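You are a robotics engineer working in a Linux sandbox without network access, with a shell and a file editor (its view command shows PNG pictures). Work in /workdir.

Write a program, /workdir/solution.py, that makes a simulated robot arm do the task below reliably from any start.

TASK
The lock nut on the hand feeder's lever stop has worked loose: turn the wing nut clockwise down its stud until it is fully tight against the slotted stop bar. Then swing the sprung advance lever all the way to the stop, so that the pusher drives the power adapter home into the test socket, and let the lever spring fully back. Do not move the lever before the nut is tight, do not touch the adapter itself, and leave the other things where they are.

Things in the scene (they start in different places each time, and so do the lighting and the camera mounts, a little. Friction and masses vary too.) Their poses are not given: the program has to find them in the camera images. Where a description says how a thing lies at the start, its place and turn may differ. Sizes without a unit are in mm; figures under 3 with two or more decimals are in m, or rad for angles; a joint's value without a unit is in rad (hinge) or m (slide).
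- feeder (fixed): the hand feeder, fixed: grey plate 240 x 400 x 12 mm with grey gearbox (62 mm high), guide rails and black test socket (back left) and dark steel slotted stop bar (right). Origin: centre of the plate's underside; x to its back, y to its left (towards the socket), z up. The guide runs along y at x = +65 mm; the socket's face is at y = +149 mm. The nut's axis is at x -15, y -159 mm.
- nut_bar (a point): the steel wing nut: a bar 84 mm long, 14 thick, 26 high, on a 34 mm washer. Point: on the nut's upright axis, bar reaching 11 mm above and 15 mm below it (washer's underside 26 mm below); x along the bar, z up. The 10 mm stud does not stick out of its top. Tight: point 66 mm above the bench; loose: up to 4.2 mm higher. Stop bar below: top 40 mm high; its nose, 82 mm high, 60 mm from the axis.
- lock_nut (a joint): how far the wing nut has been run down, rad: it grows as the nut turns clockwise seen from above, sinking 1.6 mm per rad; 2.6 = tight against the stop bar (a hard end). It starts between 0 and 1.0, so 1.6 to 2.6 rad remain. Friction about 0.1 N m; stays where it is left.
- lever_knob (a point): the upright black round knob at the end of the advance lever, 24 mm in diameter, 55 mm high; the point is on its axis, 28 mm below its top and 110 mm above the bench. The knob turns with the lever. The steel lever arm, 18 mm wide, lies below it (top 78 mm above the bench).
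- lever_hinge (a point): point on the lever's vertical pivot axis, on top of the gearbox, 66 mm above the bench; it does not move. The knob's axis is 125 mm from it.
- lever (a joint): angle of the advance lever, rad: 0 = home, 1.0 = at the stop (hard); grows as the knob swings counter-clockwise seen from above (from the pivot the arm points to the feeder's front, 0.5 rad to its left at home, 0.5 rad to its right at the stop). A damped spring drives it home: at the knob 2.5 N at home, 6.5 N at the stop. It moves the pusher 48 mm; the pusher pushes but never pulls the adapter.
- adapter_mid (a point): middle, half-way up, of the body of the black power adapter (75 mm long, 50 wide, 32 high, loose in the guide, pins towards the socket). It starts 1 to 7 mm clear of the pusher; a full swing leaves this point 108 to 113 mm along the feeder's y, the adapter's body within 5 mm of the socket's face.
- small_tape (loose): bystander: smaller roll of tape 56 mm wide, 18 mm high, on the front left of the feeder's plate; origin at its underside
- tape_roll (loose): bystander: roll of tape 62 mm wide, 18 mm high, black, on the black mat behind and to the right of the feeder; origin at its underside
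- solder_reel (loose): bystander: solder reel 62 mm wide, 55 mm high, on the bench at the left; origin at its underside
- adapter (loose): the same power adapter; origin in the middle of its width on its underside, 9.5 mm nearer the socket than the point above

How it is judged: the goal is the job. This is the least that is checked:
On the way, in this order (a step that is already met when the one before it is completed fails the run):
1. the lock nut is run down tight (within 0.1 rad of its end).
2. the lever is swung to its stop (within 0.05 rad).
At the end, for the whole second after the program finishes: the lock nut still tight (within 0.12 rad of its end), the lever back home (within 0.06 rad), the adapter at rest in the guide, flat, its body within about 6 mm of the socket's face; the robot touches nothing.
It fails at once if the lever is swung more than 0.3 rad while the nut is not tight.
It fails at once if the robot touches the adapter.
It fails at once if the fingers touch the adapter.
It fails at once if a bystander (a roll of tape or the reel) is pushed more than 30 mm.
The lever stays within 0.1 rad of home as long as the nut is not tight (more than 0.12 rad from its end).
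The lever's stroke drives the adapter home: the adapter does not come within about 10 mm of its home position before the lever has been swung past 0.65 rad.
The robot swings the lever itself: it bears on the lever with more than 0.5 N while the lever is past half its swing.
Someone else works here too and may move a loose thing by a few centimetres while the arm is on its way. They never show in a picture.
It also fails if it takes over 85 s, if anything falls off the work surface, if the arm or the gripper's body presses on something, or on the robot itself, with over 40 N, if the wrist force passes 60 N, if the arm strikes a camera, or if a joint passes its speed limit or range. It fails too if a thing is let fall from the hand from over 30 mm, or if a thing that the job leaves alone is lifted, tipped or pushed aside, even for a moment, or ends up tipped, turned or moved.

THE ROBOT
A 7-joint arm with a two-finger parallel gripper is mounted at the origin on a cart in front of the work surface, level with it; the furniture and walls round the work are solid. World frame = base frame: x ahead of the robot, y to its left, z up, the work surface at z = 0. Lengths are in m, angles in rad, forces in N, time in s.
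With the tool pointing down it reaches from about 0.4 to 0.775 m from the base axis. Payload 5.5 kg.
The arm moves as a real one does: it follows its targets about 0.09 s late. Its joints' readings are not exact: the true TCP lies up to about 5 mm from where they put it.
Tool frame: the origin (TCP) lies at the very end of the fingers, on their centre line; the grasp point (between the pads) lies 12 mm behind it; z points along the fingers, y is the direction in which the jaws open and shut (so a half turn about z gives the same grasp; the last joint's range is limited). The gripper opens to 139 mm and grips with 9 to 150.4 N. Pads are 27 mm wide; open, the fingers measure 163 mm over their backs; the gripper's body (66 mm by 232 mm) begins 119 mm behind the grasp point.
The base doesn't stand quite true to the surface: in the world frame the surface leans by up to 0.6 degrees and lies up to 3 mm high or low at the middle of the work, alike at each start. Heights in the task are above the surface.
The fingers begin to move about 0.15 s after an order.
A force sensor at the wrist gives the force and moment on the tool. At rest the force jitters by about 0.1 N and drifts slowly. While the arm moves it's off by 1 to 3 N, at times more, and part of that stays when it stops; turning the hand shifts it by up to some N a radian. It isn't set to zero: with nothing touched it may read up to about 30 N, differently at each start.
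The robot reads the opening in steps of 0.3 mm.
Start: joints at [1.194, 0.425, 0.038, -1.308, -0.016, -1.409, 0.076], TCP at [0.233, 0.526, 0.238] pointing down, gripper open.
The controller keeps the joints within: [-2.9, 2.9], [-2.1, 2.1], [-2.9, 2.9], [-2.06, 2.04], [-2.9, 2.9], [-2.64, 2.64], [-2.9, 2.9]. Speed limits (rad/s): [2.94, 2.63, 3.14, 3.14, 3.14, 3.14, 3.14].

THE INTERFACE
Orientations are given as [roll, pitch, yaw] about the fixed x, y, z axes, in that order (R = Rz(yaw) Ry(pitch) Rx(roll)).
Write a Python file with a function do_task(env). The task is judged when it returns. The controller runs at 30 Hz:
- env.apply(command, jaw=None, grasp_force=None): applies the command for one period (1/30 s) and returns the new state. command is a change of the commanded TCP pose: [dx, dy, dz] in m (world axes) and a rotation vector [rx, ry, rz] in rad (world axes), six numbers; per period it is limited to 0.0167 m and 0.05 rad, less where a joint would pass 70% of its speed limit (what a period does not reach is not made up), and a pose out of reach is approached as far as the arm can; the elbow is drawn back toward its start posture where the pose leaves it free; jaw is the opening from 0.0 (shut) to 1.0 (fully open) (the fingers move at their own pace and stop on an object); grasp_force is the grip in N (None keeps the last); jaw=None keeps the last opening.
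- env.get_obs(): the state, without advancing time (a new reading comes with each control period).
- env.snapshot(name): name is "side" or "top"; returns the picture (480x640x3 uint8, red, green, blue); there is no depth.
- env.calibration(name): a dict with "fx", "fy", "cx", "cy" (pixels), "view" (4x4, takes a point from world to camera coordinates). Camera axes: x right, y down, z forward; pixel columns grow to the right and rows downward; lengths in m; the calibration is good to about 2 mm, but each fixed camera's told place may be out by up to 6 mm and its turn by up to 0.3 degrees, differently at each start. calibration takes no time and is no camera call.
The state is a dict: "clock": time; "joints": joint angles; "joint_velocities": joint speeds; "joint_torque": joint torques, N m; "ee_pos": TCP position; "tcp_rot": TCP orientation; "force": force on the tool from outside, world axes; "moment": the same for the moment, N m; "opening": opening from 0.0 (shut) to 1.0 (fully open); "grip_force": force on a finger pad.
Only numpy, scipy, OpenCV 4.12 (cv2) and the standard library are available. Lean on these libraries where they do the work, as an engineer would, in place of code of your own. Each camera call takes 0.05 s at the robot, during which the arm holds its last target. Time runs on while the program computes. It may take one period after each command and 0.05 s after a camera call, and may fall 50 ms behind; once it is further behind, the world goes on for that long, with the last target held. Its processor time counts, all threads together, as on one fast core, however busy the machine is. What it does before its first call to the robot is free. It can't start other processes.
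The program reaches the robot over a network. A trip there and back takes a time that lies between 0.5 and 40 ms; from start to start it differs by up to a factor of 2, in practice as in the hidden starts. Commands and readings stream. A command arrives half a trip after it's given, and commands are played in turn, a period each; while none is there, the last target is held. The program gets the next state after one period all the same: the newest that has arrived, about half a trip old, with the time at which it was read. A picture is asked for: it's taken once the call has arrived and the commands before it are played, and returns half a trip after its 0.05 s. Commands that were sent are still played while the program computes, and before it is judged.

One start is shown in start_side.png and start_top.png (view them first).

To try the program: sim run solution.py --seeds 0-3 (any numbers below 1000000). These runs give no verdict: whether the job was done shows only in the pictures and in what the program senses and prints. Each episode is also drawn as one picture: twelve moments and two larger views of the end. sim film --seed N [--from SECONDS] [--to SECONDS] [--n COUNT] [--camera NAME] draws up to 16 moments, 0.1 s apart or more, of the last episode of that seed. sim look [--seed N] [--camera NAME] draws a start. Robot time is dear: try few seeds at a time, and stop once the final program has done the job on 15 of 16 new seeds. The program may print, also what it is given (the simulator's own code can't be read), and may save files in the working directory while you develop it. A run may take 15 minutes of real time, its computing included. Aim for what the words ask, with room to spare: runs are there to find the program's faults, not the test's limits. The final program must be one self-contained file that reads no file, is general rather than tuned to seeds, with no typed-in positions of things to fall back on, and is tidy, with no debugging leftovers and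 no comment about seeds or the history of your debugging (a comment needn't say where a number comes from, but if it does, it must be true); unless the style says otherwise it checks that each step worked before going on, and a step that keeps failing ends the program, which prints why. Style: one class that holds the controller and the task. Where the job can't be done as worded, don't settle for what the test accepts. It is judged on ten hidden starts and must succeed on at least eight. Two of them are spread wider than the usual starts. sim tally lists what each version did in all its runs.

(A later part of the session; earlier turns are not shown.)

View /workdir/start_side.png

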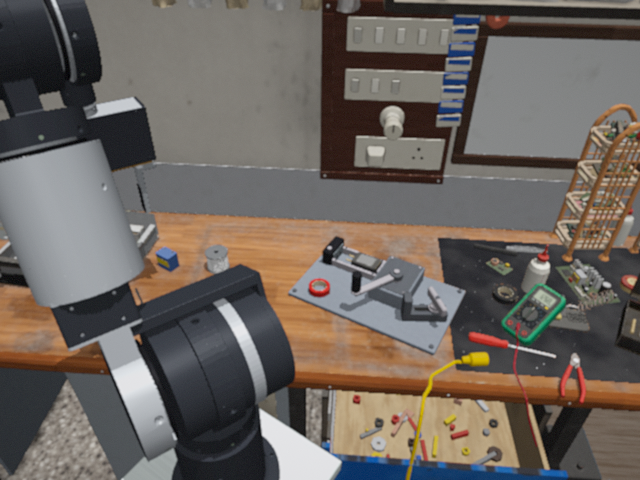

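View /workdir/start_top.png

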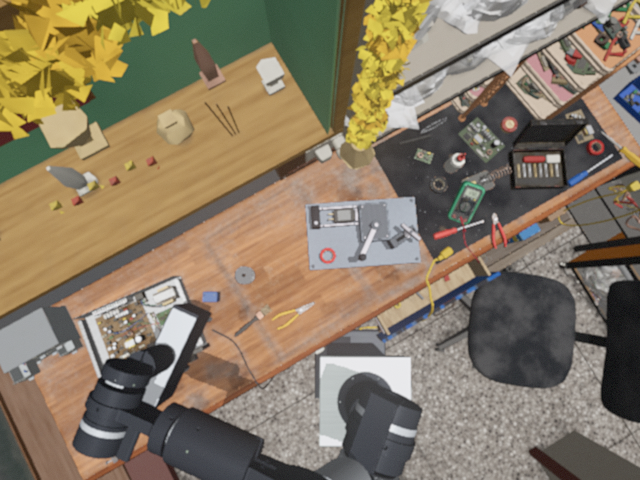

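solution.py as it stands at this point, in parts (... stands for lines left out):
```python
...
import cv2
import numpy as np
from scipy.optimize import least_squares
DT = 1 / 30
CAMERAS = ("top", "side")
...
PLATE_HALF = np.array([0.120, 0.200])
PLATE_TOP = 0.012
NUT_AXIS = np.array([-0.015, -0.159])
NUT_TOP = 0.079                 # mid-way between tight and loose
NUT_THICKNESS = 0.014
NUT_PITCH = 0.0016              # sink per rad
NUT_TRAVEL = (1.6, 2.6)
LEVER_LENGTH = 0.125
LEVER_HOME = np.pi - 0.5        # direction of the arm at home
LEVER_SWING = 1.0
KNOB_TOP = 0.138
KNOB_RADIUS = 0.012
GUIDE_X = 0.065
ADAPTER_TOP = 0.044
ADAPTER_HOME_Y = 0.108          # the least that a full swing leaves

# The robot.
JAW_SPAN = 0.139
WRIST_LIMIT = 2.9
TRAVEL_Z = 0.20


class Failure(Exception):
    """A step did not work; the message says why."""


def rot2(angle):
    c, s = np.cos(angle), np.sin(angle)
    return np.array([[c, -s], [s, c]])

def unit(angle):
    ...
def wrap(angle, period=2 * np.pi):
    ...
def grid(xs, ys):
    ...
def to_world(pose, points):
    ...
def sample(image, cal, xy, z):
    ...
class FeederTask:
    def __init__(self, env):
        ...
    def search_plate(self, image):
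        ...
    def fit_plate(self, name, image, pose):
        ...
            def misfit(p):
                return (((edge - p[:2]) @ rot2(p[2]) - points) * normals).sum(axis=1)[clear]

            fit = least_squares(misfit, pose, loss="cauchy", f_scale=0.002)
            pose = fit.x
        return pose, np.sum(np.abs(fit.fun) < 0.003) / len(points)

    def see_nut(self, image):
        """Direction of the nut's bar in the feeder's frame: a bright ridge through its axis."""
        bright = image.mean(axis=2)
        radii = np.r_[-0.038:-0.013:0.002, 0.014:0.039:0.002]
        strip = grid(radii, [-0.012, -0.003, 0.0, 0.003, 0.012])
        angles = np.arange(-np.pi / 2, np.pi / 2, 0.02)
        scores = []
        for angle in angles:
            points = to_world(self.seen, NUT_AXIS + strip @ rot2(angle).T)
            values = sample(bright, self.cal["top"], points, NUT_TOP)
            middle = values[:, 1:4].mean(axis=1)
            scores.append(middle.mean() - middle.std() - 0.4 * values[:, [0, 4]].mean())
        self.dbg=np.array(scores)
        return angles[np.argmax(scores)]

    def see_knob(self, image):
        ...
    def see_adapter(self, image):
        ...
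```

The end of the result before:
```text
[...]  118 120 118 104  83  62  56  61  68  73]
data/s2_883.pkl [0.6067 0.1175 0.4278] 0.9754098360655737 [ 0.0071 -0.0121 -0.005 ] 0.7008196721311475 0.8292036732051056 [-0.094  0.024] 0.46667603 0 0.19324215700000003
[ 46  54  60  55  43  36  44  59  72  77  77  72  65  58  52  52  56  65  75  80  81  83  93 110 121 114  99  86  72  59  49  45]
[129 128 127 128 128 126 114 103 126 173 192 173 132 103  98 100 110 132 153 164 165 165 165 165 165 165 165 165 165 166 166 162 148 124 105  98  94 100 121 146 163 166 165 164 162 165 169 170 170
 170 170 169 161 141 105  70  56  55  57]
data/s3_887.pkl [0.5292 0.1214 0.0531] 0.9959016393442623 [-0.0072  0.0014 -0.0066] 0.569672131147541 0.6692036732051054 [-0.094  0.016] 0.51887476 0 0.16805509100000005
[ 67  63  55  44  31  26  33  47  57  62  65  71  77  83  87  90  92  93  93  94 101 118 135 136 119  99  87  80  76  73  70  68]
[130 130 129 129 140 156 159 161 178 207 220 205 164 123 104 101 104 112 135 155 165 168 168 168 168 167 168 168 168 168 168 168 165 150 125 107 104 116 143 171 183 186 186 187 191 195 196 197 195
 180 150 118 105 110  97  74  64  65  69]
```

```bash
cd /workdir; python3 - <<'E'
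s=open("solution.py").read()
i=s.index("    def see_nut(")
s=s[:i]+'''    def see_bar(self, image, pivot, radii, half_width, z, angles):
        """Direction, in the feeder's frame, of a bright steel bar that turns about pivot."""
        strip = grid(radii, np.array([-1.7, -0.4, 0.0, 0.4, 1.7]) * half_width)
        bright = image.mean(axis=2)
        scores = []
        for angle in angles:
            points = to_world(self.seen, pivot + strip @ rot2(angle).T)
            values = sample(bright, self.cal["top"], points, z)
            middle = values[:, 1:4].mean(axis=1)
            scores.append(middle.mean() - middle.std() - 0.4 * values[:, [0, 4]].mean())
        return angles[np.argmax(scores)]

    def see_nut(self, image):
        """Direction of the nut's bar in the feeder's frame, to within a half turn."""
        radii = np.r_[-0.038:-0.013:0.002, 0.014:0.039:0.002]
        return self.see_bar(image, NUT_AXIS, radii, NUT_THICKNESS / 2, NUT_TOP,
                            np.arange(0.0, np.pi, 0.01))

    def see_lever(self, image):
        """The lever's angle from home."""
        angles = LEVER_HOME + np.arange(-0.2, LEVER_SWING + 0.2, 0.01)
        return self.see_bar(image, LEVER_PIVOT, np.arange(0.02, 0.10, 0.002), LEVER_WIDTH / 2,
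                            LEVER_TOP, angles) - LEVER_HOME

    def see_adapter(self, image):
        """The adapter's middle along the feeder's y: a light label with a dark rim all round."""
        bright = image.mean(axis=2)
        label = grid(np.linspace(-0.01, 0.01, 5), np.linspace(-0.018, 0.018, 9))
        rims = [grid([side * 0.021], np.linspace(-0.03, 0.03, 15)) for side in (-1, 1)]
        rims += [grid(np.linspace(-0.018, 0.018, 9), [end * 0.031]) for end in (-1, 1)]

        def shade(patch, y):
            points = to_world(self.seen, patch + [GUIDE_X, y])
            return sample(bright, self.cal["top"], points, ADAPTER_TOP).mean()

        ys = np.arange(0.04, 0.125, 0.001)
        return ys[np.argmax([shade(label, y) - np.mean([shade(rim, y) for rim in rims])
                             for y in ys])]

    def picture(self, name):
        return np.mean([self.env.snapshot(name) for _ in range(2)], axis=0, dtype=np.float32)

    def find_feeder(self):
        """Sets seen, the feeder's pose in the top view, and feeder, its pose for the arm."""
        top, side = self.picture("top"), self.picture("side")
        self.seen, share = self.fit_plate("top", top, self.search_plate(top))
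        if share < 0.5:
            raise Failure("the feeder's outline does not fit the top view")
        self.feeder = self.seen.copy()
        # The two cameras' errors are independent, so their mean is better than either.
        other, share = self.fit_plate("side", side, self.seen)
        gap = other - self.seen
        if share > 0.4 and np.linalg.norm(gap[:2]) < 0.03 and abs(gap[2]) < 0.025:
            self.feeder[:2] += 0.45 * gap[:2]
        print("seen", self.seen, gap, share)#DBG
        return top

    # ---------------------------------------------------------------- motion

    def step(self, pos=None, yaw=None, jaw=None, grip=None):
        """One control period towards a TCP position and yaw; jaw is the opening in m."""
        shift = np.zeros(3) if pos is None else pos - self.pos
        turn = 0.0 if yaw is None else yaw - self.yaw
        self.pos, self.yaw = self.pos + shift, self.yaw + turn
        self.state = self.env.apply([*shift, 0.0, 0.0, turn],
                                    None if jaw is None else jaw / JAW_SPAN, grip)
        self.force = self.state["force"] - self.force_zero
        self.moment = self.state["moment"] - self.moment_zero
        if np.linalg.norm(self.force) > FORCE_LIMIT:
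            self.force_fault()

    def force_fault(self):
        raise Failure("unexpected force of %.0f N on the hand" % np.linalg.norm(self.force))

    def wait(self, seconds, jaw=None, grip=None):
        for _ in range(round(seconds / DT)):
            self.step(jaw=jaw, grip=grip)

    def tare(self):
        """Zero the wrist sensor; the hand must be touching nothing."""
        self.wait(0.2)
        readings = []
        for _ in range(6):
            self.step()
            readings.append(np.r_[self.state["force"], self.state["moment"]])
        self.force_zero, self.moment_zero = np.split(np.mean(readings, axis=0), 2)
        self.step()

    def move(self, pos, yaw=None, speed=0.25, jaw=None):
        """A smooth straight move through free space, checked on arrival."""
        pos0, yaw0 = self.pos, self.yaw
        pos, yaw = np.asarray(pos, float), self.yaw if yaw is None else yaw
        seconds = max(np.linalg.norm(pos - pos0) / speed, abs(yaw - yaw0) / 0.7, 0.5)
        for t in np.linspace(0, 1, round(seconds / DT) + 1)[1:]:
            blend = (1 - np.cos(np.pi * t)) / 2
            self.step(pos0 + blend * (pos - pos0), yaw0 + blend * (yaw - yaw0), jaw)
        self.wait(0.3)
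        miss = np.linalg.norm(self.state["ee_pos"] - pos)
        if miss > 0.006 or abs(wrap(self.state["tcp_rot"][2] - yaw)) > 0.05:
            raise Failure("the arm cannot reach %s" % np.round(pos, 3))

    def rise(self, z, speed=0.12):
        self.move([*self.pos[:2], z], speed=speed)

    def descend(self, z, speed):
        """Go down to z; stop and return True if the fingers land on something first."""
        self.tare()
        while self.pos[2] > z + 1e-6:
            self.step(self.pos - [0, 0, min(speed * DT, self.pos[2] - z)])
            if self.force[2] > TOUCH_FORCE:
                return True
        for _ in range(6):
            self.step()
            if self.force[2] > TOUCH_FORCE:
                return True
        return False

    def wrist_yaw(self, xy, direction, turn):
        """The hand yaw along direction (either way round) that best leaves room for a turn."""
        # With the tool down, yaw + last joint - bearing from the base stays nearly constant.
        here = self.state["ee_pos"]
        joint_zero = (self.yaw + self.state["joints"][6]
                      - np.arctan2(here[1], here[0]) + np.arctan2(xy[1], xy[0]))
        centred = joint_zero - turn / 2
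        return centred + wrap(direction - centred, np.pi)

    # ---------------------------------------------------------------- the nut

    def feel_nut_top(self, xy, yaw):
        """Height of the bar's top, by touching it with the jaws nearly shut."""
        self.move([*xy, TRAVEL_Z], yaw, jaw=0.0)
        self.rise(NUT_TOP + 0.018)
        if not self.descend(NUT_TOP - 0.012, 0.012):
            raise Failure("the nut is not where it was seen")
        top = self.state["ee_pos"][2]
        print("top",top,self.force,self.moment)#DBG
        self.rise(top + 0.008)
        return top

    def grip_nut(self, top):
        """Straddle the bar and close on it, giving way sideways so that the hand centres."""
        self.wait(1.0, jaw=0.052, grip=15)
        if self.descend(top - 0.019, 0.015):
            raise Failure("landed")
        self.tare()
        for k in range(90):
            across = unit(self.yaw + np.pi / 2)
            v = np.clip(GIVE * (self.force[:2] @ across), -0.01, 0.01)
            self.step(self.pos + np.r_[v * DT * across, 0], jaw=0.0, grip=15 if k < 65 else NUT_GRIP)
        print("gripped",self.state["opening"]*JAW_SPAN,self.force)#DBG

    def turn_nut(self):
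        yaw0 = self.yaw
        offset = 0.0
        k=0
        while True:
            turned = yaw0 - self.yaw
            k+=1
            rate = min(0.25, 0.01*k)
            if self.moment[2] > 0.7 or turned > 2.9:
                break
            along, across = unit(self.yaw), unit(self.yaw + np.pi / 2)
            v = GIVE * self.force - [0, 0, NUT_PITCH * rate]
            self.step(self.pos + v * DT, self.yaw - rate * DT)
        print("turned",turned,self.moment,self.force)#DBG
        self.wait(0.6)
        print("turned",turned,self.moment,self.force, self.yaw-self.feeder[2], self.state["tcp_rot"][2]-self.feeder[2])#DBG
        for _ in range(30):
            self.step(self.pos + GIVE * self.force * DT, self.yaw + (0.04*DT if self.moment[2]>0.25 else 0))
        print("axis",self.pos[:2]-to_world(self.feeder,NUT_AXIS))#DBG
        self.wait(0.8, jaw=0.04)
        self.rise(TRAVEL_Z)

    # ---------------------------------------------------------------- the lever

    def run(self):
        top = self.find_feeder()
        nut = self.see_nut(top)
        print("nut",nut,"lever",self.see_lever(top),"adapter",self.see_adapter(top))#DBG
        self.state = self.env.get_obs()
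        self.pos, self.yaw = np.array(self.state["ee_pos"]), self.state["tcp_rot"][2]
        self.force_zero, self.moment_zero = self.state["force"], self.state["moment"]
        xy = to_world(self.feeder, NUT_AXIS)
        yaw = self.wrist_yaw(xy, self.feeder[2] + nut, -NUT_TRAVEL[1])
        self.grip_nut(self.feel_nut_top(xy, yaw))
        self.turn_nut()


def do_task(env):
    try:
        FeederTask(env).run()
    except Failure as failure:
        print("Stopped:", failure)
'''
s=s.replace("LEVER_LENGTH =","LEVER_PIVOT = np.array([0.015, -0.040])     # measured in the top view\nLEVER_WIDTH = 0.018\nLEVER_TOP = 0.078\nLEVER_LENGTH =")
s=s.replace("TRAVEL_Z = 0.20","TRAVEL_Z = 0.20\nFORCE_LIMIT = 45.0\nTOUCH_FORCE = 5.0\nNUT_GRIP = 70.0\nGIVE = 2e-4")
open("solution.py","w").write(s)
E
cat > mk.py <<'E'
# wraps solution.py with a logger -> dev.py
s=open("solution.py").read()
s+='''
_do=do_task
def do_task(env):
    import pickle,os,time
    np.set_printoptions(precision=4,suppress=True,linewidth=200)
    log=[];pics=[];cmd=np.zeros(6)
    class W:
        def apply(s,c,jaw=None,grasp_force=None):
            st=env.apply(c,jaw,grasp_force); cmd[:]+=c
            log.append(np.r_[st["clock"],cmd,st["ee_pos"],st["tcp_rot"],st["force"],st["moment"],st["opening"],st["grip_force"],st["joints"]]); return st
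        def snapshot(s,n):
            im=env.snapshot(n); pics.append((n,im)); return im
        def get_obs(s): return env.get_obs()
        def calibration(s,n): return env.calibration(n)
    try: _do(W())
    finally:
        fin={n:env.snapshot(n) for n in CAMERAS}
        f="/workdir/logs/%d_%d.pkl"%(time.time(),os.getpid()); print(f)
        pickle.dump(dict(log=np.array(log),pics=pics,fin=fin,cal={n:env.calibration(n) for n in CAMERAS}),open(f,"wb"))
'''
open("dev.py","w").write(s)
E
mkdir -p logs; python3 -c "import matplotlib; print(matplotlib.__version__)"; python3 mk.py; sim run dev.py --seeds 2
```

```text
seed 2: ran (29.46 s, 0.07 s of it while the program computed)
  peaks (forces smoothed over 0.04 s; joint_speed as a share of its limit): {'wrist_N': 32.01, 'joint_speed': 0.25}
  printed:
    seen [0.5746 0.1203 0.0854] [ 0.0044  0.0075 -0.0021] 0.610655737704918
    nut 0.91 lever -0.009999999999999787 adapter 0.06500000000000003
    top 0.08259576253264495 [-1.4655  2.3215 15.2999] [0.6942 0.4265 0.0006]
    gripped 0.013980173035328048 [ -2.6903  -3.179  -31.5768]
    turned 2.4666666666666632 [-1.9246  2.0086  0.761 ] [-9.4412 -6.9774  1.8259]
    turned 2.4666666666666632 [-1.6827  1.8277  1.3057] [-9.0543 -6.2349  0.2892] -1.5566666666666635 -1.5542832199091763
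    axis [-0.0048 -0.0203]
    /workdir/logs/1799222234_1038.pkl
seed 2 drawn, picture: /workdir/pics/film_5_2.png
1 run
Traceback (most recent call last):
  File "<string>", line 1, in <module>
    import matplotlib; print(matplotlib.__version__)
    ^^^^^^^^^^^^^^^^^
ModuleNotFoundError: No module named 'matplotlib'
```

View /workdir/pics/film_5_2.png

```bash
cd /workdir; cat > pl.py <<'E'
import numpy as np,pickle,sys,glob
np.set_printoptions(precision=2,suppress=True,linewidth=220)
f=sys.argv[1] if sys.argv[1]!="-" else sorted(glob.glob("logs/*"))[-1]
L=pickle.load(open(f,"rb"))["log"]; a,b,n=float(sys.argv[2]),float(sys.argv[3]),int(sys.argv[4])
print("t | cmd xyz yaw | meas xyz yaw | F | M | open grip | q4 q7")
for r in L[(L[:,0]>a)&(L[:,0]<b)][::n]:
    print("%5.2f | %6.1f %6.1f %6.1f %6.3f | %6.1f %6.1f %6.1f %6.3f | %5.1f %5.1f %5.1f | %5.2f %5.2f %5.2f | %5.1f %5.1f | %.2f %.2f"%(r[0],*((r[1:4]+L[0,7:10])*1e3),r[6]+L[0,12],*(r[7:10]*1e3),r[12],*(r[13:19]-L[0,13:19]),r[19]*139,r[20],r[24],r[27]))
E
python3 pl.py - 0 30 5
```

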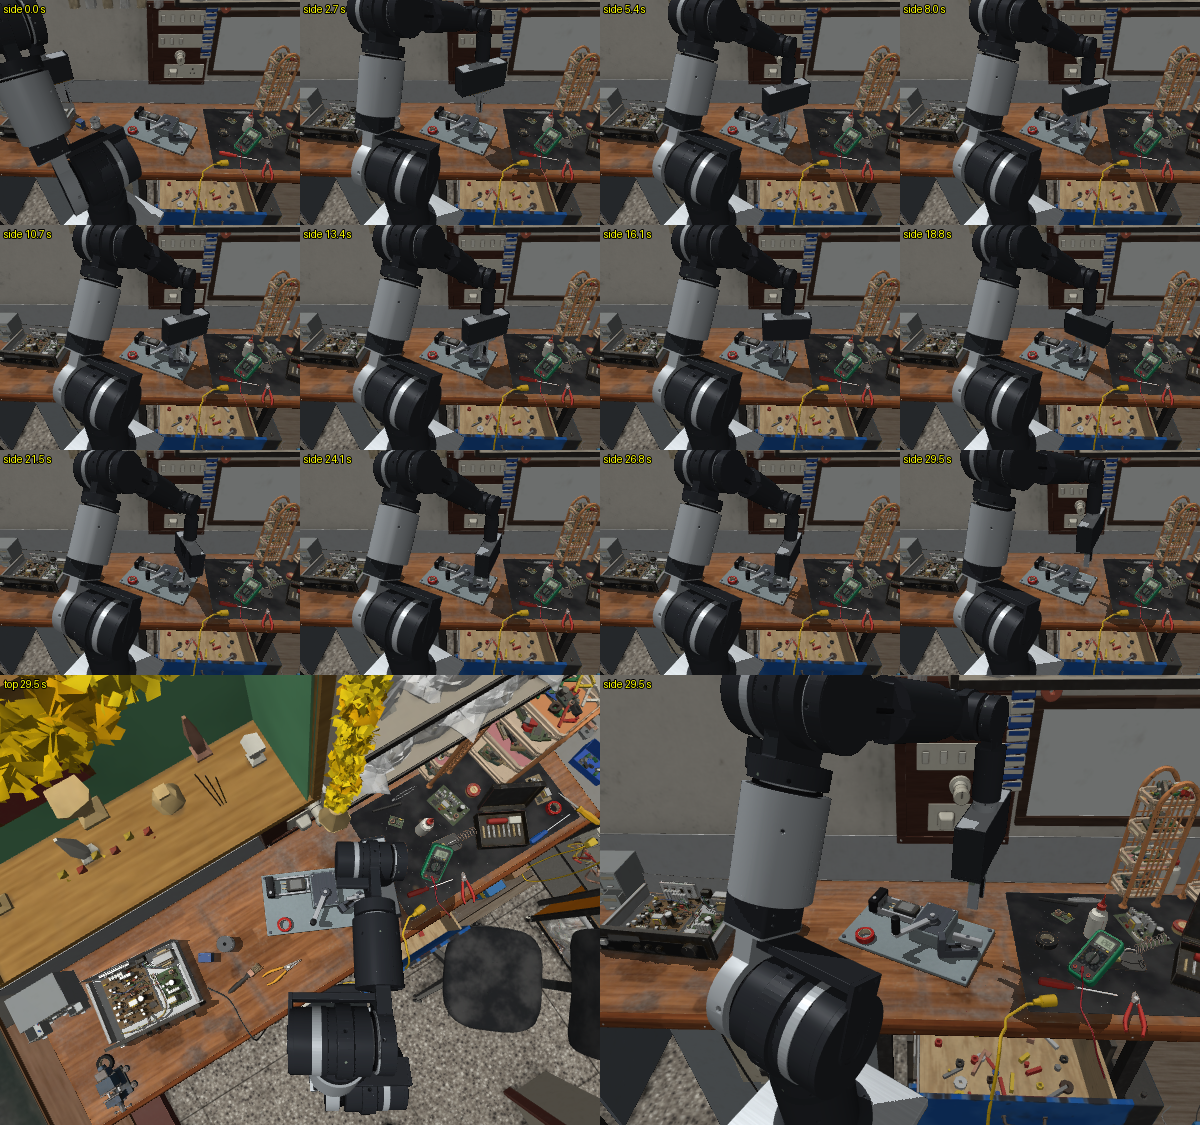

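```text
t | cmd xyz yaw | meas xyz yaw | F | M | open grip | q4 q7
 0.38 |  232.7  525.3  238.2  1.154 |  232.6  525.5  238.2  1.154 |   0.0   0.0   0.0 |  0.00  0.00  0.00 | 138.9   0.0 | -1.31 0.08
 0.55 |  237.4  517.5  237.7  1.152 |  233.1  523.9  237.9  1.156 |  -0.3   1.3   0.4 |  0.13  0.07  0.01 | 135.8   0.0 | -1.31 0.07
 0.72 |  248.7  499.1  236.4  1.147 |  240.7  511.5  236.9  1.152 |   0.1   1.1   0.2 |  0.11  0.05 -0.00 |  92.9   0.0 | -1.34 0.05
 0.88 |  266.1  470.5  234.5  1.139 |  255.4  488.5  236.1  1.144 |   0.9   0.3   0.7 |  0.09  0.04 -0.00 |  44.1   0.0 | -1.38 0.01
 1.05 |  288.9  433.1  231.9  1.128 |  275.3  456.1  234.2  1.135 |   0.0   0.2   0.1 |  0.09  0.03  0.01 |   3.7   0.0 | -1.44 -0.04
 1.22 |  316.3  388.3  228.9  1.115 |  300.0  415.5  231.8  1.123 |  -1.2  -0.5   0.1 |  0.06  0.03  0.00 |   0.3   0.0 | -1.49 -0.12
 1.38 |  347.1  337.8  225.4  1.101 |  328.9  368.2  228.9  1.110 |   0.0  -0.4  -1.8 |  0.06  0.02  0.01 |   0.3   0.0 | -1.54 -0.22
 1.55 |  380.1  283.7  221.8  1.086 |  360.7  316.1  225.6  1.095 |   0.6   1.0  -1.1 |  0.04  0.02  0.02 |   0.3   0.0 | -1.58 -0.33
 1.72 |  414.1  228.0  218.0  1.070 |  394.2  261.1  222.3  1.079 |   0.5  -0.8  -1.9 |  0.02 -0.01  0.02 |   0.3   0.0 | -1.59 -0.46
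 1.88 |  447.7  173.0  214.2  1.054 |  427.5  204.9  218.9  1.063 |   0.5  -0.4   1.0 | -0.00 -0.00  0.01 |   0.3   0.0 | -1.59 -0.59
 2.05 |  479.5  120.7  210.7  1.040 |  460.5  150.6  215.0  1.046 |   0.7  -0.9   0.1 |  0.00 -0.03  0.01 |   0.3   0.0 | -1.56 -0.72
 2.22 |  508.4   73.4  207.4  1.026 |  492.1  100.1  211.3  1.031 |   0.6   0.8  -1.2 |  0.02 -0.06  0.01 |   0.3   0.0 | -1.52 -0.83
 2.38 |  533.2   32.9  204.7  1.015 |  519.2   53.7  208.2  1.016 |  -1.0  -0.9  -0.3 | -0.04 -0.06  0.01 |   0.3   0.0 | -1.47 -0.91
 2.55 |  552.8    0.6  202.5  1.006 |  541.7   16.1  205.4  1.005 |  -0.2  -1.0   0.4 | -0.03 -0.08  0.01 |   0.3   0.0 | -1.42 -0.98
 2.72 |  566.6  -22.0  200.9  0.999 |  558.9  -12.0  203.1  0.997 |   0.3  -0.0  -1.4 | -0.02 -0.08  0.02 |   0.3   0.0 | -1.37 -1.02
 2.88 |  574.0  -34.0  200.1  0.996 |  570.0  -30.3  201.7  0.992 |  -0.1  -0.5  -0.3 | -0.06 -0.08  0.01 |   0.3   0.0 | -1.34 -1.05
 3.05 |  575.2  -36.0  200.0  0.995 |  574.9  -36.3  200.4  0.993 |   0.7  -1.0  -0.1 | -0.02 -0.09  0.01 |   0.3   0.0 | -1.33 -1.05
 3.22 |  575.2  -36.0  200.0  0.995 |  575.8  -35.0  200.2  0.997 |   0.3  -0.1  -0.1 |  0.08 -0.06 -0.00 |   0.3   0.0 | -1.33 -1.05
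 3.38 |  575.2  -36.0  196.6  0.995 |  575.3  -34.9  200.3  0.997 |   0.5  -0.2   0.8 |  0.05 -0.07  0.02 |   0.3   0.0 | -1.33 -1.04
 3.55 |  575.2  -36.0  177.7  0.995 |  575.9  -35.5  192.5  0.996 |   0.8   0.1   1.6 |  0.04 -0.04  0.00 |   0.3   0.0 | -1.35 -1.04
 3.72 |  575.2  -36.0  148.5  0.995 |  575.7  -35.9  168.3  0.995 |   0.2  -0.8   1.1 |  0.05 -0.03  0.02 |   0.3   0.0 | -1.39 -1.04
 3.88 |  575.2  -36.0  119.2  0.995 |  575.2  -36.2  137.2  0.995 |  -0.3   0.8   0.4 |  0.05 -0.04  0.01 |   0.3   0.0 | -1.44 -1.04
 4.05 |  575.2  -36.0  100.3  0.995 |  574.6  -36.1  110.4  0.995 |   1.5  -0.7  -1.9 |  0.05 -0.04  0.01 |   0.3   0.0 | -1.48 -1.05
 4.22 |  575.2  -36.0   97.0  0.995 |  574.5  -35.6   97.3  0.996 |   0.3   0.2  -1.4 |  0.05 -0.04  0.03 |   0.3   0.0 | -1.49 -1.05
 4.38 |  575.2  -36.0   97.0  0.995 |  575.3  -35.6   96.8  0.995 |   0.3  -0.0  -0.0 |  0.03 -0.04  0.00 |   0.3   0.0 | -1.50 -1.04
 4.55 |  575.2  -36.0   97.0  0.995 |  575.5  -35.7   97.4  0.995 |   0.5   0.1   0.1 |  0.05 -0.04  0.01 |   0.3   0.0 | -1.50 -1.04
 4.72 |  575.2  -36.0   97.0  0.995 |  575.5  -35.7   97.3  0.995 |   0.5  -0.0   0.1 |  0.03 -0.04  0.00 |   0.3   0.0 | -1.50 -1.04
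 4.88 |  575.2  -36.0   97.0  0.995 |  575.4  -35.8   97.3  0.995 |   0.4   0.1   0.0 |  0.04 -0.04  0.01 |   0.3   0.0 | -1.50 -1.03
 5.05 |  575.2  -36.0   95.0  0.995 |  575.6  -35.7   96.6  0.995 |   0.1   0.1  -0.0 |  0.04 -0.03  0.02 |   0.3   0.0 | -1.50 -1.03
 5.22 |  575.2  -36.0   93.0  0.995 |  575.7  -35.7   95.1  0.995 |   0.0   0.0  -0.4 |  0.05 -0.03  0.01 |   0.3   0.0 | -1.51 -1.03
 5.38 |  575.2  -36.0   91.0  0.995 |  575.8  -35.8   93.4  0.995 |   0.2   0.2  -0.2 |  0.05 -0.03  0.02 |   0.3   0.0 | -1.51 -1.03
 5.55 |  575.2  -36.0   89.0  0.995 |  575.5  -35.7   90.7  0.995 |  -0.0  -0.1  -0.1 |  0.04 -0.04 -0.00 |   0.3   0.0 | -1.51 -1.03
 5.72 |  575.2  -36.0   87.0  0.995 |  575.4  -35.7   88.5  0.995 |   0.4  -0.2   0.1 |  0.05 -0.03  0.00 |   0.3   0.0 | -1.52 -1.03
 5.88 |  575.2  -36.0   85.0  0.995 |  575.4  -35.8   86.5  0.995 |   0.5  -0.5   0.0 |  0.05 -0.05  0.01 |   0.3   0.0 | -1.52 -1.02
 6.05 |  575.2  -36.0   83.0  0.995 |  575.4  -35.8   84.4  0.995 |  -0.3   0.2   0.3 |  0.04 -0.04 -0.00 |   0.3   0.0 | -1.52 -1.02
 6.22 |  575.2  -36.0   81.0  0.995 |  575.7  -35.6   82.6  0.995 |  -1.1   2.4  15.3 |  0.74  0.38  0.01 |   0.3   7.9 | -1.53 -1.02
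 6.38 |  575.2  -36.0   83.4  0.995 |  576.0  -35.6   82.4  0.995 |  -5.8   4.1  31.5 |  1.18  1.82 -0.03 |   0.3  15.8 | -1.53 -1.02
 6.55 |  575.2  -36.0   88.2  0.995 |  574.9  -35.7   83.6  0.995 |   0.6  -0.0  -0.9 |  0.05 -0.02  0.00 |   0.3   0.0 | -1.53 -1.02
 6.72 |  575.2  -36.0   90.6  0.995 |  575.1  -35.8   88.7  0.995 |   1.0   0.3  -0.5 |  0.05 -0.04  0.01 |   0.3   0.0 | -1.52 -1.02
 6.88 |  575.2  -36.0   90.6  0.995 |  575.6  -35.8   90.9  0.995 |   0.4  -0.1  -0.1 |  0.04 -0.04  0.02 |   0.3   0.0 | -1.52 -1.02
 7.05 |  575.2  -36.0   90.6  0.995 |  575.7  -35.7   90.8  0.995 |   0.3  -0.2  -0.2 |  0.06 -0.03  0.02 |   0.6   0.0 | -1.52 -1.02
 7.22 |  575.2  -36.0   90.6  0.995 |  576.0  -35.8   91.0  0.995 |   0.4   0.1  -0.1 |  0.05 -0.06  0.01 |   3.7   0.0 | -1.52 -1.01
 7.38 |  575.2  -36.0   90.6  0.995 |  575.7  -35.7   91.0  0.995 |   0.4  -0.0  -0.2 |  0.04 -0.03  0.02 |  44.4   0.0 | -1.52 -1.01
 7.55 |  575.2  -36.0   90.6  0.995 |  575.5  -35.8   90.9  0.995 |   0.3   0.0  -0.0 |  0.04 -0.05  0.02 |  51.9   0.0 | -1.52 -1.01
 7.72 |  575.2  -36.0   90.6  0.995 |  575.3  -35.8   90.9  0.995 |   0.3   0.2  -0.3 |  0.05 -0.03  0.00 |  51.9   0.0 | -1.52 -1.01
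 7.88 |  575.2  -36.0   90.6  0.995 |  575.3  -35.8   90.9  0.995 |   0.1  -0.1  -0.2 |  0.07 -0.02  0.02 |  51.9   0.0 | -1.52 -1.01
 8.05 |  575.2  -36.0   90.6  0.995 |  575.2  -35.7   90.9  0.995 |   0.2  -0.0  -0.1 |  0.04 -0.03  0.02 |  51.9   0.0 | -1.52 -1.01
 8.22 |  575.2  -36.0   90.6  0.995 |  575.2  -35.8   90.9  0.995 |   0.2  -0.0  -0.1 |  0.04 -0.04  0.00 |  51.9   0.0 | -1.53 -1.01
 8.38 |  575.2  -36.0   90.6  0.995 |  575.1  -35.8   90.8  0.995 |   0.0  -0.1   0.0 |  0.05 -0.05  0.02 |  51.9   0.0 | -1.53 -1.01
 8.55 |  575.2  -36.0   89.1  0.995 |  575.3  -35.7   90.7  0.995 |   0.4   0.1  -0.3 |  0.04 -0.04  0.02 |  51.9   0.0 | -1.53 -1.01
 8.72 |  575.2  -36.0   86.6  0.995 |  575.8  -35.8   89.5  0.995 |   0.4  -0.0  -0.1 |  0.05 -0.03  0.01 |  51.9   0.0 | -1.53 -1.01
 8.88 |  575.2  -36.0   84.1  0.995 |  575.7  -35.7   86.6  0.995 |   0.2  -0.1  -0.1 |  0.05 -0.04  0.00 |  51.9   0.0 | -1.53 -1.01
 9.05 |  575.2  -36.0   81.6  0.995 |  575.4  -35.7   83.4  0.995 |   0.4  -0.3  -0.1 |  0.05 -0.04  0.02 |  51.9   0.0 | -1.54 -1.01
 9.22 |  575.2  -36.0   79.1  0.995 |  575.4  -35.8   80.8  0.995 |   0.4   0.0  -0.6 |  0.04 -0.04  0.00 |  51.9   0.0 | -1.54 -1.01
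 9.38 |  575.2  -36.0   76.6  0.995 |  575.4  -35.8   78.4  0.995 |   0.0  -0.2   0.2 |  0.05 -0.04 -0.00 |  51.9   0.0 | -1.54 -1.01
 9.55 |  575.2  -36.0   74.1  0.995 |  575.4  -35.8   75.8  0.995 |   0.3   0.0  -0.2 |  0.05 -0.04  0.01 |  51.9   0.0 | -1.54 -1.01
 9.72 |  575.2  -36.0   71.6  0.995 |  575.4  -35.8   73.3  0.995 |   0.7  -0.2   0.3 |  0.05 -0.03 -0.00 |  51.9   0.0 | -1.55 -1.01
 9.88 |  575.2  -36.0   69.1  0.995 |  575.4  -35.8   70.8  0.995 |   0.3   0.2  -0.3 |  0.05 -0.02  0.01 |  51.9   0.0 | -1.55 -1.01
10.05 |  575.2  -36.0   66.6  0.995 |  575.4  -35.8   68.3  0.995 |   0.3  -0.1   0.3 |  0.05 -0.03  0.01 |  51.9   0.0 | -1.55 -1.01
10.22 |  575.2  -36.0   64.1  0.995 |  575.4  -35.8   65.8  0.995 |   0.2  -0.1  -0.0 |  0.04 -0.05  0.02 |  51.9   0.0 | -1.56 -1.01
10.38 |  575.2  -36.0   63.6  0.995 |  575.2  -35.7   63.7  0.995 |   0.1   0.4  -0.2 |  0.05 -0.03  0.02 |  51.9   0.0 | -1.56 -1.01
10.55 |  575.2  -36.0   63.6  0.995 |  575.3  -35.8   63.6  0.995 |   0.3   0.2  -0.2 |  0.05 -0.04  0.02 |  51.9   0.0 | -1.56 -1.01
10.72 |  575.2  -36.0   63.6  0.995 |  575.4  -35.8   63.6  0.995 |   0.4   0.2  -0.2 |  0.05 -0.03  0.01 |  51.9   0.0 | -1.56 -1.00
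10.88 |  575.2  -36.0   63.6  0.995 |  575.2  -35.8   63.5  0.995 |   0.0  -0.2  -0.2 |  0.06 -0.04  0.01 |  51.9   0.0 | -1.56 -1.00
11.05 |  575.2  -36.0   63.6  0.995 |  575.2  -35.8   63.4  0.995 |   0.4  -0.0  -0.2 |  0.06 -0.06 -0.01 |  51.9   0.0 | -1.56 -1.00
11.22 |  575.2  -36.0   63.6  0.995 |  575.2  -35.8   63.4  0.995 |   0.2   0.2  -0.2 |  0.06 -0.03  0.01 |  15.5   0.0 | -1.56 -1.00
11.38 |  575.2  -36.0   63.6  0.995 |  575.0  -35.7   63.5  0.995 |   0.1  -0.3  -5.2 |  0.02 -0.02 -0.05 |  14.0  15.0 | -1.56 -1.00
11.55 |  575.2  -36.0   63.6  0.995 |  575.0  -35.7   63.5  0.995 |   0.0  -0.4  -7.9 | -0.04 -0.03 -0.06 |  14.0  15.0 | -1.56 -1.00
11.72 |  575.2  -36.0   63.6  0.995 |  575.0  -35.7   63.5  0.995 |   0.1  -0.8 -10.8 | -0.09 -0.05 -0.06 |  14.0  15.0 | -1.56 -1.00
11.88 |  575.2  -36.0   63.6  0.995 |  575.1  -35.7   63.5  0.995 |  -0.2  -1.0 -13.4 | -0.11  0.01 -0.05 |  14.0  15.0 | -1.56 -1.00
12.05 |  575.2  -36.0   63.6  0.995 |  575.0  -35.7   63.5  0.995 |  -0.3  -1.1 -15.4 | -0.14  0.07 -0.06 |  14.0  15.0 | -1.56 -1.00
12.22 |  575.2  -36.0   63.6  0.995 |  575.1  -35.7   63.6  0.995 |  -0.5  -1.2 -17.5 | -0.15  0.12 -0.05 |  14.0  15.0 | -1.56 -1.00
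12.38 |  575.2  -36.0   63.6  0.995 |  575.0  -35.7   63.6  0.995 |  -1.0  -1.4 -19.6 | -0.17  0.18 -0.04 |  14.0  15.0 | -1.56 -1.00
12.55 |  575.2  -36.0   63.6  0.995 |  575.1  -35.7   63.6  0.995 |  -1.1  -1.8 -21.5 | -0.22  0.24 -0.05 |  14.0  15.0 | -1.56 -1.00
12.72 |  575.2  -36.0   63.6  0.995 |  575.1  -35.7   63.6  0.995 |  -1.3  -1.6 -23.1 | -0.26  0.28 -0.04 |  14.0  15.0 | -1.56 -1.00
12.88 |  575.2  -36.0   63.6  0.995 |  575.0  -35.7   63.6  0.995 |  -1.4  -1.8 -24.6 | -0.31  0.36 -0.05 |  14.0  15.0 | -1.56 -1.00
13.05 |  575.1  -36.0   63.6  0.995 |  575.0  -35.8   63.7  0.995 |  -1.6  -1.8 -25.8 | -0.36  0.42 -0.06 |  14.0  15.0 | -1.56 -1.00
13.22 |  575.1  -36.0   63.6  0.995 |  575.1  -35.8   63.7  0.995 |  -1.8  -2.5 -27.6 | -0.48  0.43 -0.07 |  14.0  70.0 | -1.56 -1.00
13.38 |  575.1  -36.0   63.6  0.995 |  575.1  -35.8   63.7  0.995 |  -2.3  -2.6 -28.1 | -0.47  0.54 -0.05 |  14.0  70.0 | -1.56 -1.00
13.55 |  575.1  -36.0   63.6  0.995 |  575.1  -35.7   63.7  0.995 |  -2.2  -2.8 -29.6 | -0.54  0.56 -0.05 |  14.0  70.0 | -1.56 -1.00
13.72 |  575.1  -36.0   63.6  0.995 |  575.1  -35.7   63.7  0.995 |  -2.2  -3.2 -30.4 | -0.62  0.59 -0.05 |  14.0  70.0 | -1.56 -1.00
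13.88 |  575.1  -36.0   63.6  0.995 |  575.1  -35.8   63.7  0.995 |  -2.4  -3.2 -31.8 | -0.69  0.61 -0.05 |  14.0  70.0 | -1.56 -1.00
14.05 |  575.0  -36.1   62.6  0.990 |  575.1  -35.8   63.7  0.994 |  -4.3  -2.5 -24.0 | -0.56  1.28 -0.02 |  14.0  70.0 | -1.56 -1.00
14.22 |  574.8  -36.1   61.9  0.977 |  575.2  -35.8   63.6  0.987 |  -7.0   0.2 -16.2 |  0.18  2.02  0.06 |  14.0  70.0 | -1.56 -0.99
14.38 |  574.5  -36.1   61.3  0.955 |  575.3  -35.9   63.6  0.970 |  -5.8  -0.4 -21.2 |  0.07  1.73  0.09 |  14.0  70.0 | -1.56 -0.98
14.55 |  574.3  -36.1   60.7  0.925 |  575.5  -36.1   63.5  0.945 |  -4.7   1.0  -6.3 |  0.34  1.39  0.07 |  14.0  70.0 | -1.56 -0.96
14.72 |  574.2  -36.1   60.6  0.887 |  575.8  -36.3   63.3  0.911 |  -5.4   1.9  10.0 |  0.45  1.91  0.03 |  14.0  70.0 | -1.56 -0.93
14.88 |  574.0  -36.0   60.8  0.845 |  576.1  -36.5   63.3  0.871 |  -2.6  -0.7   1.7 | -0.20  0.87  0.08 |  14.0  70.0 | -1.56 -0.89
15.05 |  573.9  -36.1   61.0  0.804 |  576.5  -36.8   63.2  0.829 |  -1.4  -1.5  10.2 | -0.44  0.64  0.09 |  14.0  70.0 | -1.55 -0.85
15.22 |  573.9  -36.2   61.1  0.762 |  576.7  -37.1   63.1  0.787 |   2.5  -3.6   1.7 | -1.05 -0.53  0.15 |  14.0  70.0 | -1.55 -0.82
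15.38 |  574.0  -36.3   61.2  0.720 |  577.0  -37.4   63.0  0.745 |   2.1  -4.3   8.3 | -1.32 -0.49  0.15 |  14.0  70.0 | -1.55 -0.78
15.55 |  574.1  -36.5   61.4  0.679 |  577.3  -37.7   63.0  0.703 |   3.2  -5.6   3.2 | -1.60 -0.78  0.17 |  14.0  70.0 | -1.55 -0.74
15.72 |  574.2  -36.7   61.4  0.637 |  577.6  -38.1   63.0  0.662 |   4.9  -6.5   0.6 | -1.78 -1.15  0.20 |  14.0  70.0 | -1.55 -0.70
15.88 |  574.3  -36.9   61.4  0.595 |  577.8  -38.4   62.9  0.620 |   5.3  -6.9  -0.5 | -1.93 -1.35  0.21 |  14.0  70.0 | -1.54 -0.66
16.05 |  574.5  -37.1   61.3  0.554 |  578.1  -38.8   62.8  0.578 |   5.5  -7.6  -1.0 | -2.05 -1.48  0.21 |  14.0  70.0 | -1.54 -0.63
16.22 |  574.7  -37.4   61.2  0.512 |  578.3  -39.2   62.8  0.537 |   5.7  -8.1  -1.0 | -2.14 -1.56  0.23 |  14.0  70.0 | -1.54 -0.59
16.38 |  574.9  -37.7   61.1  0.470 |  578.6  -39.6   62.7  0.495 |   5.8  -8.6  -0.7 | -2.25 -1.61  0.24 |  14.0  70.0 | -1.54 -0.55
16.55 |  575.0  -37.9   61.0  0.429 |  578.8  -40.0   62.6  0.453 |   6.2  -9.1  -1.1 | -2.32 -1.63  0.25 |  14.0  70.0 | -1.53 -0.51
16.72 |  575.2  -38.2   60.9  0.387 |  578.9  -40.4   62.6  0.412 |   5.7  -9.3  -0.7 | -2.39 -1.62  0.24 |  14.0  70.0 | -1.53 -0.47
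16.88 |  575.4  -38.6   60.8  0.345 |  579.1  -40.8   62.5  0.370 |   5.7  -9.8  -0.3 | -2.49 -1.64  0.25 |  14.0  70.0 | -1.53 -0.43
17.05 |  575.6  -38.9   60.7  0.304 |  579.3  -41.3   62.4  0.328 |   5.9  -9.5  -0.6 | -2.56 -1.63  0.26 |  14.0  70.0 | -1.53 -0.39
17.22 |  575.8  -39.2   60.7  0.262 |  579.4  -41.7   62.4  0.287 |   5.5  -9.7  -0.6 | -2.64 -1.58  0.26 |  14.0  70.0 | -1.53 -0.35
17.38 |  576.0  -39.5   60.6  0.220 |  579.6  -42.1   62.3  0.245 |   5.2  -9.8  -0.4 | -2.73 -1.56  0.27 |  14.0  70.0 | -1.53 -0.31
17.55 |  576.1  -39.9   60.5  0.179 |  579.7  -42.6   62.3  0.203 |   5.4 -10.4  -0.1 | -2.80 -1.51  0.27 |  14.0  70.0 | -1.52 -0.27
17.72 |  576.3  -40.2   60.5  0.137 |  579.8  -43.0   62.2  0.161 |   5.1 -11.1  -0.2 | -2.87 -1.44  0.27 |  14.0  70.0 | -1.52 -0.23
17.88 |  576.4  -40.6   60.4  0.095 |  579.9  -43.5   62.1  0.120 |   4.7 -11.2   0.0 | -2.91 -1.36  0.27 |  14.0  70.0 | -1.52 -0.19
18.05 |  576.6  -41.0   60.3  0.054 |  579.9  -43.9   62.1  0.078 |   4.7 -11.5   0.6 | -2.97 -1.30  0.28 |  14.0  70.0 | -1.52 -0.16
18.22 |  576.7  -41.4   60.3  0.012 |  579.9  -44.4   62.0  0.036 |   4.5 -11.5   0.3 | -3.03 -1.24  0.28 |  14.0  70.0 | -1.52 -0.12
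18.38 |  576.9  -41.7   60.2 -0.030 |  580.0  -44.9   61.9 -0.005 |   4.2 -12.1   0.3 | -3.09 -1.14  0.30 |  14.0  70.0 | -1.52 -0.08
18.55 |  577.0  -42.1   60.2 -0.071 |  579.9  -45.3   61.8 -0.047 |   3.2 -11.4  -0.3 | -3.11 -1.04  0.29 |  14.0  70.0 | -1.52 -0.04
18.72 |  577.1  -42.5   60.1 -0.113 |  579.9  -45.8   61.8 -0.089 |   3.2 -11.9   0.5 | -3.17 -0.93  0.29 |  14.0  70.0 | -1.52 0.00
18.88 |  577.2  -42.9   60.1 -0.155 |  579.9  -46.2   61.7 -0.131 |   2.8 -12.3   0.0 | -3.21 -0.83  0.31 |  14.0  70.0 | -1.52 0.04
19.05 |  577.2  -43.3   60.1 -0.196 |  579.8  -46.7   61.6 -0.172 |   1.7 -12.3   0.4 | -3.24 -0.72  0.30 |  14.0  70.0 | -1.52 0.08
19.22 |  577.3  -43.7   60.0 -0.238 |  579.8  -47.2   61.6 -0.214 |   1.6 -12.6   0.6 | -3.26 -0.60  0.30 |  14.0  70.0 | -1.51 0.12
19.38 |  577.3  -44.2   60.0 -0.280 |  579.7  -47.6   61.5 -0.256 |   1.4 -12.5   0.2 | -3.28 -0.50  0.32 |  14.0  70.0 | -1.51 0.16
19.55 |  577.3  -44.6   59.9 -0.321 |  579.6  -48.1   61.4 -0.297 |   0.8 -12.5   0.6 | -3.28 -0.39  0.33 |  14.0  70.0 | -1.51 0.20
19.72 |  577.4  -45.0   59.9 -0.363 |  579.4  -48.5   61.4 -0.339 |   0.3 -13.2   1.1 | -3.30 -0.27  0.32 |  14.0  70.0 | -1.51 0.24
19.88 |  577.3  -45.4   59.9 -0.405 |  579.3  -48.9   61.3 -0.381 |  -0.9 -12.4   1.1 | -3.29 -0.16  0.33 |  14.0  70.0 | -1.51 0.28
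20.05 |  577.3  -45.9   59.8 -0.446 |  579.1  -49.3   61.2 -0.422 |  -0.7 -12.7   1.2 | -3.29 -0.04  0.33 |  14.0  70.0 | -1.51 0.32
20.22 |  577.3  -46.3   59.8 -0.488 |  578.9  -49.8   61.2 -0.464 |  -1.2 -12.5   0.7 | -3.28  0.08  0.32 |  14.0  70.0 | -1.51 0.37
20.38 |  577.2  -46.7   59.8 -0.530 |  578.7  -50.2   61.1 -0.506 |  -1.8 -12.8   0.8 | -3.29  0.19  0.34 |  14.0  70.0 | -1.51 0.41
20.55 |  577.1  -47.1   59.8 -0.571 |  578.5  -50.6   61.0 -0.547 |  -2.2 -12.8   0.7 | -3.30  0.33  0.34 |  14.0  70.0 | -1.51 0.45
20.72 |  577.1  -47.5   59.7 -0.613 |  578.2  -51.0   61.0 -0.589 |  -2.4 -12.4   0.8 | -3.33  0.45  0.33 |  14.0  70.0 | -1.51 0.49
20.88 |  577.0  -47.9   59.7 -0.655 |  578.0  -51.4   60.9 -0.631 |  -3.4 -13.0   0.9 | -3.35  0.60  0.35 |  14.0  70.0 | -1.51 0.53
21.05 |  576.8  -48.4   59.7 -0.696 |  577.7  -51.7   60.8 -0.672 |  -3.9 -12.5   0.7 | -3.41  0.80  0.37 |  14.0  70.0 | -1.51 0.57
21.22 |  576.7  -48.8   59.6 -0.738 |  577.5  -52.1   60.8 -0.714 |  -5.5 -12.3  -0.5 | -3.43  1.04  0.37 |  14.0  70.0 | -1.51 0.61
21.38 |  576.5  -49.2   59.5 -0.780 |  577.2  -52.4   60.7 -0.755 |  -6.2 -13.0  -2.0 | -3.49  1.41  0.38 |  14.0  70.0 | -1.51 0.65
21.55 |  576.2  -49.7   59.4 -0.821 |  576.9  -52.8   60.6 -0.797 |  -7.3 -13.3  -1.8 | -3.51  1.75  0.39 |  14.0  70.0 | -1.51 0.69
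21.72 |  576.0  -50.1   59.3 -0.863 |  576.5  -53.1   60.6 -0.838 |  -7.2 -13.8  -0.8 | -3.52  1.50  0.39 |  14.0  70.0 | -1.51 0.73
21.88 |  575.7  -50.6   59.2 -0.905 |  576.2  -53.4   60.5 -0.879 |  -6.1 -14.2  -1.1 | -3.55  1.34  0.39 |  14.0  70.0 | -1.51 0.77
22.05 |  575.5  -51.0   59.1 -0.946 |  575.8  -53.7   60.4 -0.921 |  -6.0 -13.9  -1.1 | -3.57  1.35  0.39 |  14.0  70.0 | -1.51 0.81
22.22 |  575.3  -51.5   59.0 -0.988 |  575.5  -53.9   60.4 -0.962 |  -6.4 -13.3  -0.6 | -3.54  1.44  0.38 |  14.0  70.0 | -1.51 0.85
22.38 |  575.1  -51.9   58.9 -1.030 |  575.1  -54.2   60.3 -1.004 |  -6.9 -12.8   2.0 | -3.29  1.68  0.39 |  14.0  70.0 | -1.51 0.89
22.55 |  574.8  -52.3   58.9 -1.071 |  574.7  -54.5   60.2 -1.046 |  -8.4 -11.8   3.9 | -3.03  1.96  0.39 |  14.0  70.0 | -1.51 0.93
22.72 |  574.5  -52.7   59.1 -1.113 |  574.3  -54.7   60.1 -1.087 |  -9.6 -10.5   6.7 | -2.79  2.26  0.38 |  14.0  70.0 | -1.51 0.97
22.88 |  574.1  -53.1   59.3 -1.155 |  573.9  -54.9   60.0 -1.129 | -10.7 -10.0  10.0 | -2.51  2.53  0.38 |  14.0  70.0 | -1.52 1.01
23.05 |  573.8  -53.4   59.6 -1.196 |  573.5  -55.2   59.9 -1.170 | -12.0  -8.9  12.9 | -2.21  2.84  0.39 |  14.0  70.0 | -1.52 1.05
23.22 |  573.4  -53.7   59.9 -1.238 |  573.1  -55.3   59.9 -1.212 |  -9.3  -9.3   6.3 | -2.42  2.23  0.39 |  14.0  70.0 | -1.52 1.09
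23.38 |  573.1  -54.0   60.0 -1.280 |  572.6  -55.5   59.9 -1.254 |  -8.1  -9.3   2.3 | -2.57  1.73  0.37 |  14.0  70.0 | -1.52 1.13
23.55 |  572.8  -54.3   60.0 -1.321 |  572.2  -55.6   59.8 -1.295 |  -8.2  -9.5   1.6 | -2.42  1.74  0.36 |  14.0  70.0 | -1.52 1.17
23.72 |  572.5  -54.6   60.0 -1.363 |  571.8  -55.8   59.7 -1.337 |  -8.3  -8.7   1.4 | -2.31  1.72  0.36 |  14.0  70.0 | -1.52 1.22
23.88 |  572.2  -54.9   60.0 -1.405 |  571.3  -55.9   59.7 -1.379 |  -8.2  -8.3   0.8 | -2.18  1.73  0.37 |  14.0  70.0 | -1.52 1.26
24.05 |  571.9  -55.2   60.0 -1.446 |  570.8  -56.0   59.6 -1.420 |  -9.0  -8.0   1.3 | -2.01  1.90  0.38 |  14.0  70.0 | -1.52 1.30
24.22 |  571.7  -55.3   60.0 -1.471 |  570.5  -56.0   59.6 -1.459 |  -9.2  -6.7   2.2 | -1.84  1.98  1.08 |  14.0  70.1 | -1.52 1.34
24.38 |  571.7  -55.3   60.0 -1.471 |  570.4  -56.1   59.6 -1.468 |  -8.8  -6.3   0.6 | -1.66  1.83  1.29 |  14.0  70.2 | -1.52 1.35
24.55 |  571.7  -55.3   60.0 -1.471 |  570.4  -56.1   59.6 -1.469 |  -8.5  -6.2  -0.3 | -1.66  1.77  1.31 |  14.0  70.2 | -1.53 1.35
24.72 |  571.7  -55.3   60.0 -1.471 |  570.4  -56.1   59.6 -1.469 |  -8.6  -6.1   0.2 | -1.62  1.79  1.31 |  14.0  70.2 | -1.53 1.36
24.88 |  571.5  -55.5   60.0 -1.466 |  570.4  -56.1   59.6 -1.467 |  -8.3  -5.6   1.0 | -1.53  1.70  1.25 |  14.0  70.1 | -1.53 1.36
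25.05 |  571.2  -55.7   60.0 -1.459 |  570.4  -56.1   59.6 -1.463 |  -7.1  -5.6  -1.6 | -1.44  1.30  1.08 |  14.0  70.1 | -1.53 1.36
25.22 |  571.0  -55.9   59.9 -1.453 |  570.4  -56.1   59.6 -1.457 |  -6.0  -4.8  -1.5 | -1.28  1.06  0.94 |  14.0  70.1 | -1.54 1.36
25.38 |  570.8  -56.0   59.9 -1.446 |  570.5  -56.1   59.6 -1.450 |  -5.4  -4.6  -1.3 | -1.12  0.86  0.79 |  14.0  70.0 | -1.54 1.35
25.55 |  570.6  -56.2   59.8 -1.439 |  570.5  -56.1   59.6 -1.444 |  -5.0  -4.1  -1.3 | -0.99  0.66  0.65 |  14.0  70.0 | -1.54 1.35
25.72 |  570.5  -56.3   59.8 -1.433 |  570.5  -56.1   59.6 -1.438 |  -4.0  -3.7  -1.0 | -0.87  0.48  0.50 |  14.0  70.0 | -1.55 1.35
25.88 |  570.4  -56.3   59.8 -1.431 |  570.6  -56.1   59.6 -1.433 |  -3.3  -3.4  -2.2 | -0.83  0.33  0.40 |  14.0  70.0 | -1.55 1.35
26.05 |  570.4  -56.3   59.8 -1.431 |  571.8  -55.2   59.9 -1.431 |   0.2   0.4   0.1 | -0.15 -0.64  0.17 |  35.7   0.0 | -1.55 1.35
26.22 |  570.4  -56.3   59.8 -1.431 |  571.2  -55.6   60.1 -1.431 |  -0.2   0.1  -0.1 | -0.15 -0.64  0.18 |  39.8   0.0 | -1.55 1.35
26.38 |  570.4  -56.3   59.8 -1.431 |  570.8  -55.9   60.1 -1.431 |  -0.1  -0.2  -0.2 | -0.16 -0.64  0.18 |  40.1   0.0 | -1.55 1.35
26.55 |  570.4  -56.3   59.8 -1.431 |  570.7  -56.0   60.1 -1.431 |  -0.1  -0.0  -0.3 | -0.15 -0.62  0.16 |  40.1   0.0 | -1.55 1.36
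26.72 |  570.4  -56.3   66.8 -1.431 |  570.8  -56.1   60.9 -1.431 |   0.4  -0.0  -1.2 | -0.17 -0.71  0.17 |  40.1   0.0 | -1.55 1.36
26.88 |  570.4  -56.3   86.2 -1.431 |  569.7  -56.0   72.7 -1.431 |  -0.0  -0.4  -1.8 | -0.15 -0.63  0.17 |  40.1   0.0 | -1.54 1.36
27.05 |  570.4  -56.3  114.3 -1.431 |  570.7  -56.0   97.6 -1.431 |   0.0   0.8  -1.0 | -0.15 -0.66  0.17 |  40.1   0.0 | -1.52 1.37
27.22 |  570.4  -56.3  145.5 -1.431 |  571.1  -56.0  128.2 -1.431 |   0.8   0.1  -1.8 | -0.14 -0.63  0.16 |  40.1   0.0 | -1.48 1.37
27.38 |  570.4  -56.3  173.6 -1.431 |  571.3  -56.1  159.3 -1.431 |  -0.9   0.9  -0.3 | -0.14 -0.62  0.17 |  40.1   0.0 | -1.44 1.38
27.55 |  570.4  -56.3  193.0 -1.431 |  571.5  -56.1  184.7 -1.431 |  -0.5  -0.3   0.6 | -0.16 -0.65  0.18 |  40.1   0.0 | -1.40 1.38
27.72 |  570.4  -56.3  200.0 -1.431 |  571.3  -56.1  198.8 -1.431 |   0.1   0.6   1.3 | -0.14 -0.63  0.17 |  40.1   0.0 | -1.37 1.38
27.88 |  570.4  -56.3  200.0 -1.431 |  570.8  -56.0  200.5 -1.431 |  -0.2  -0.0  -0.2 | -0.15 -0.62  0.18 |  40.1   0.0 | -1.37 1.38
```

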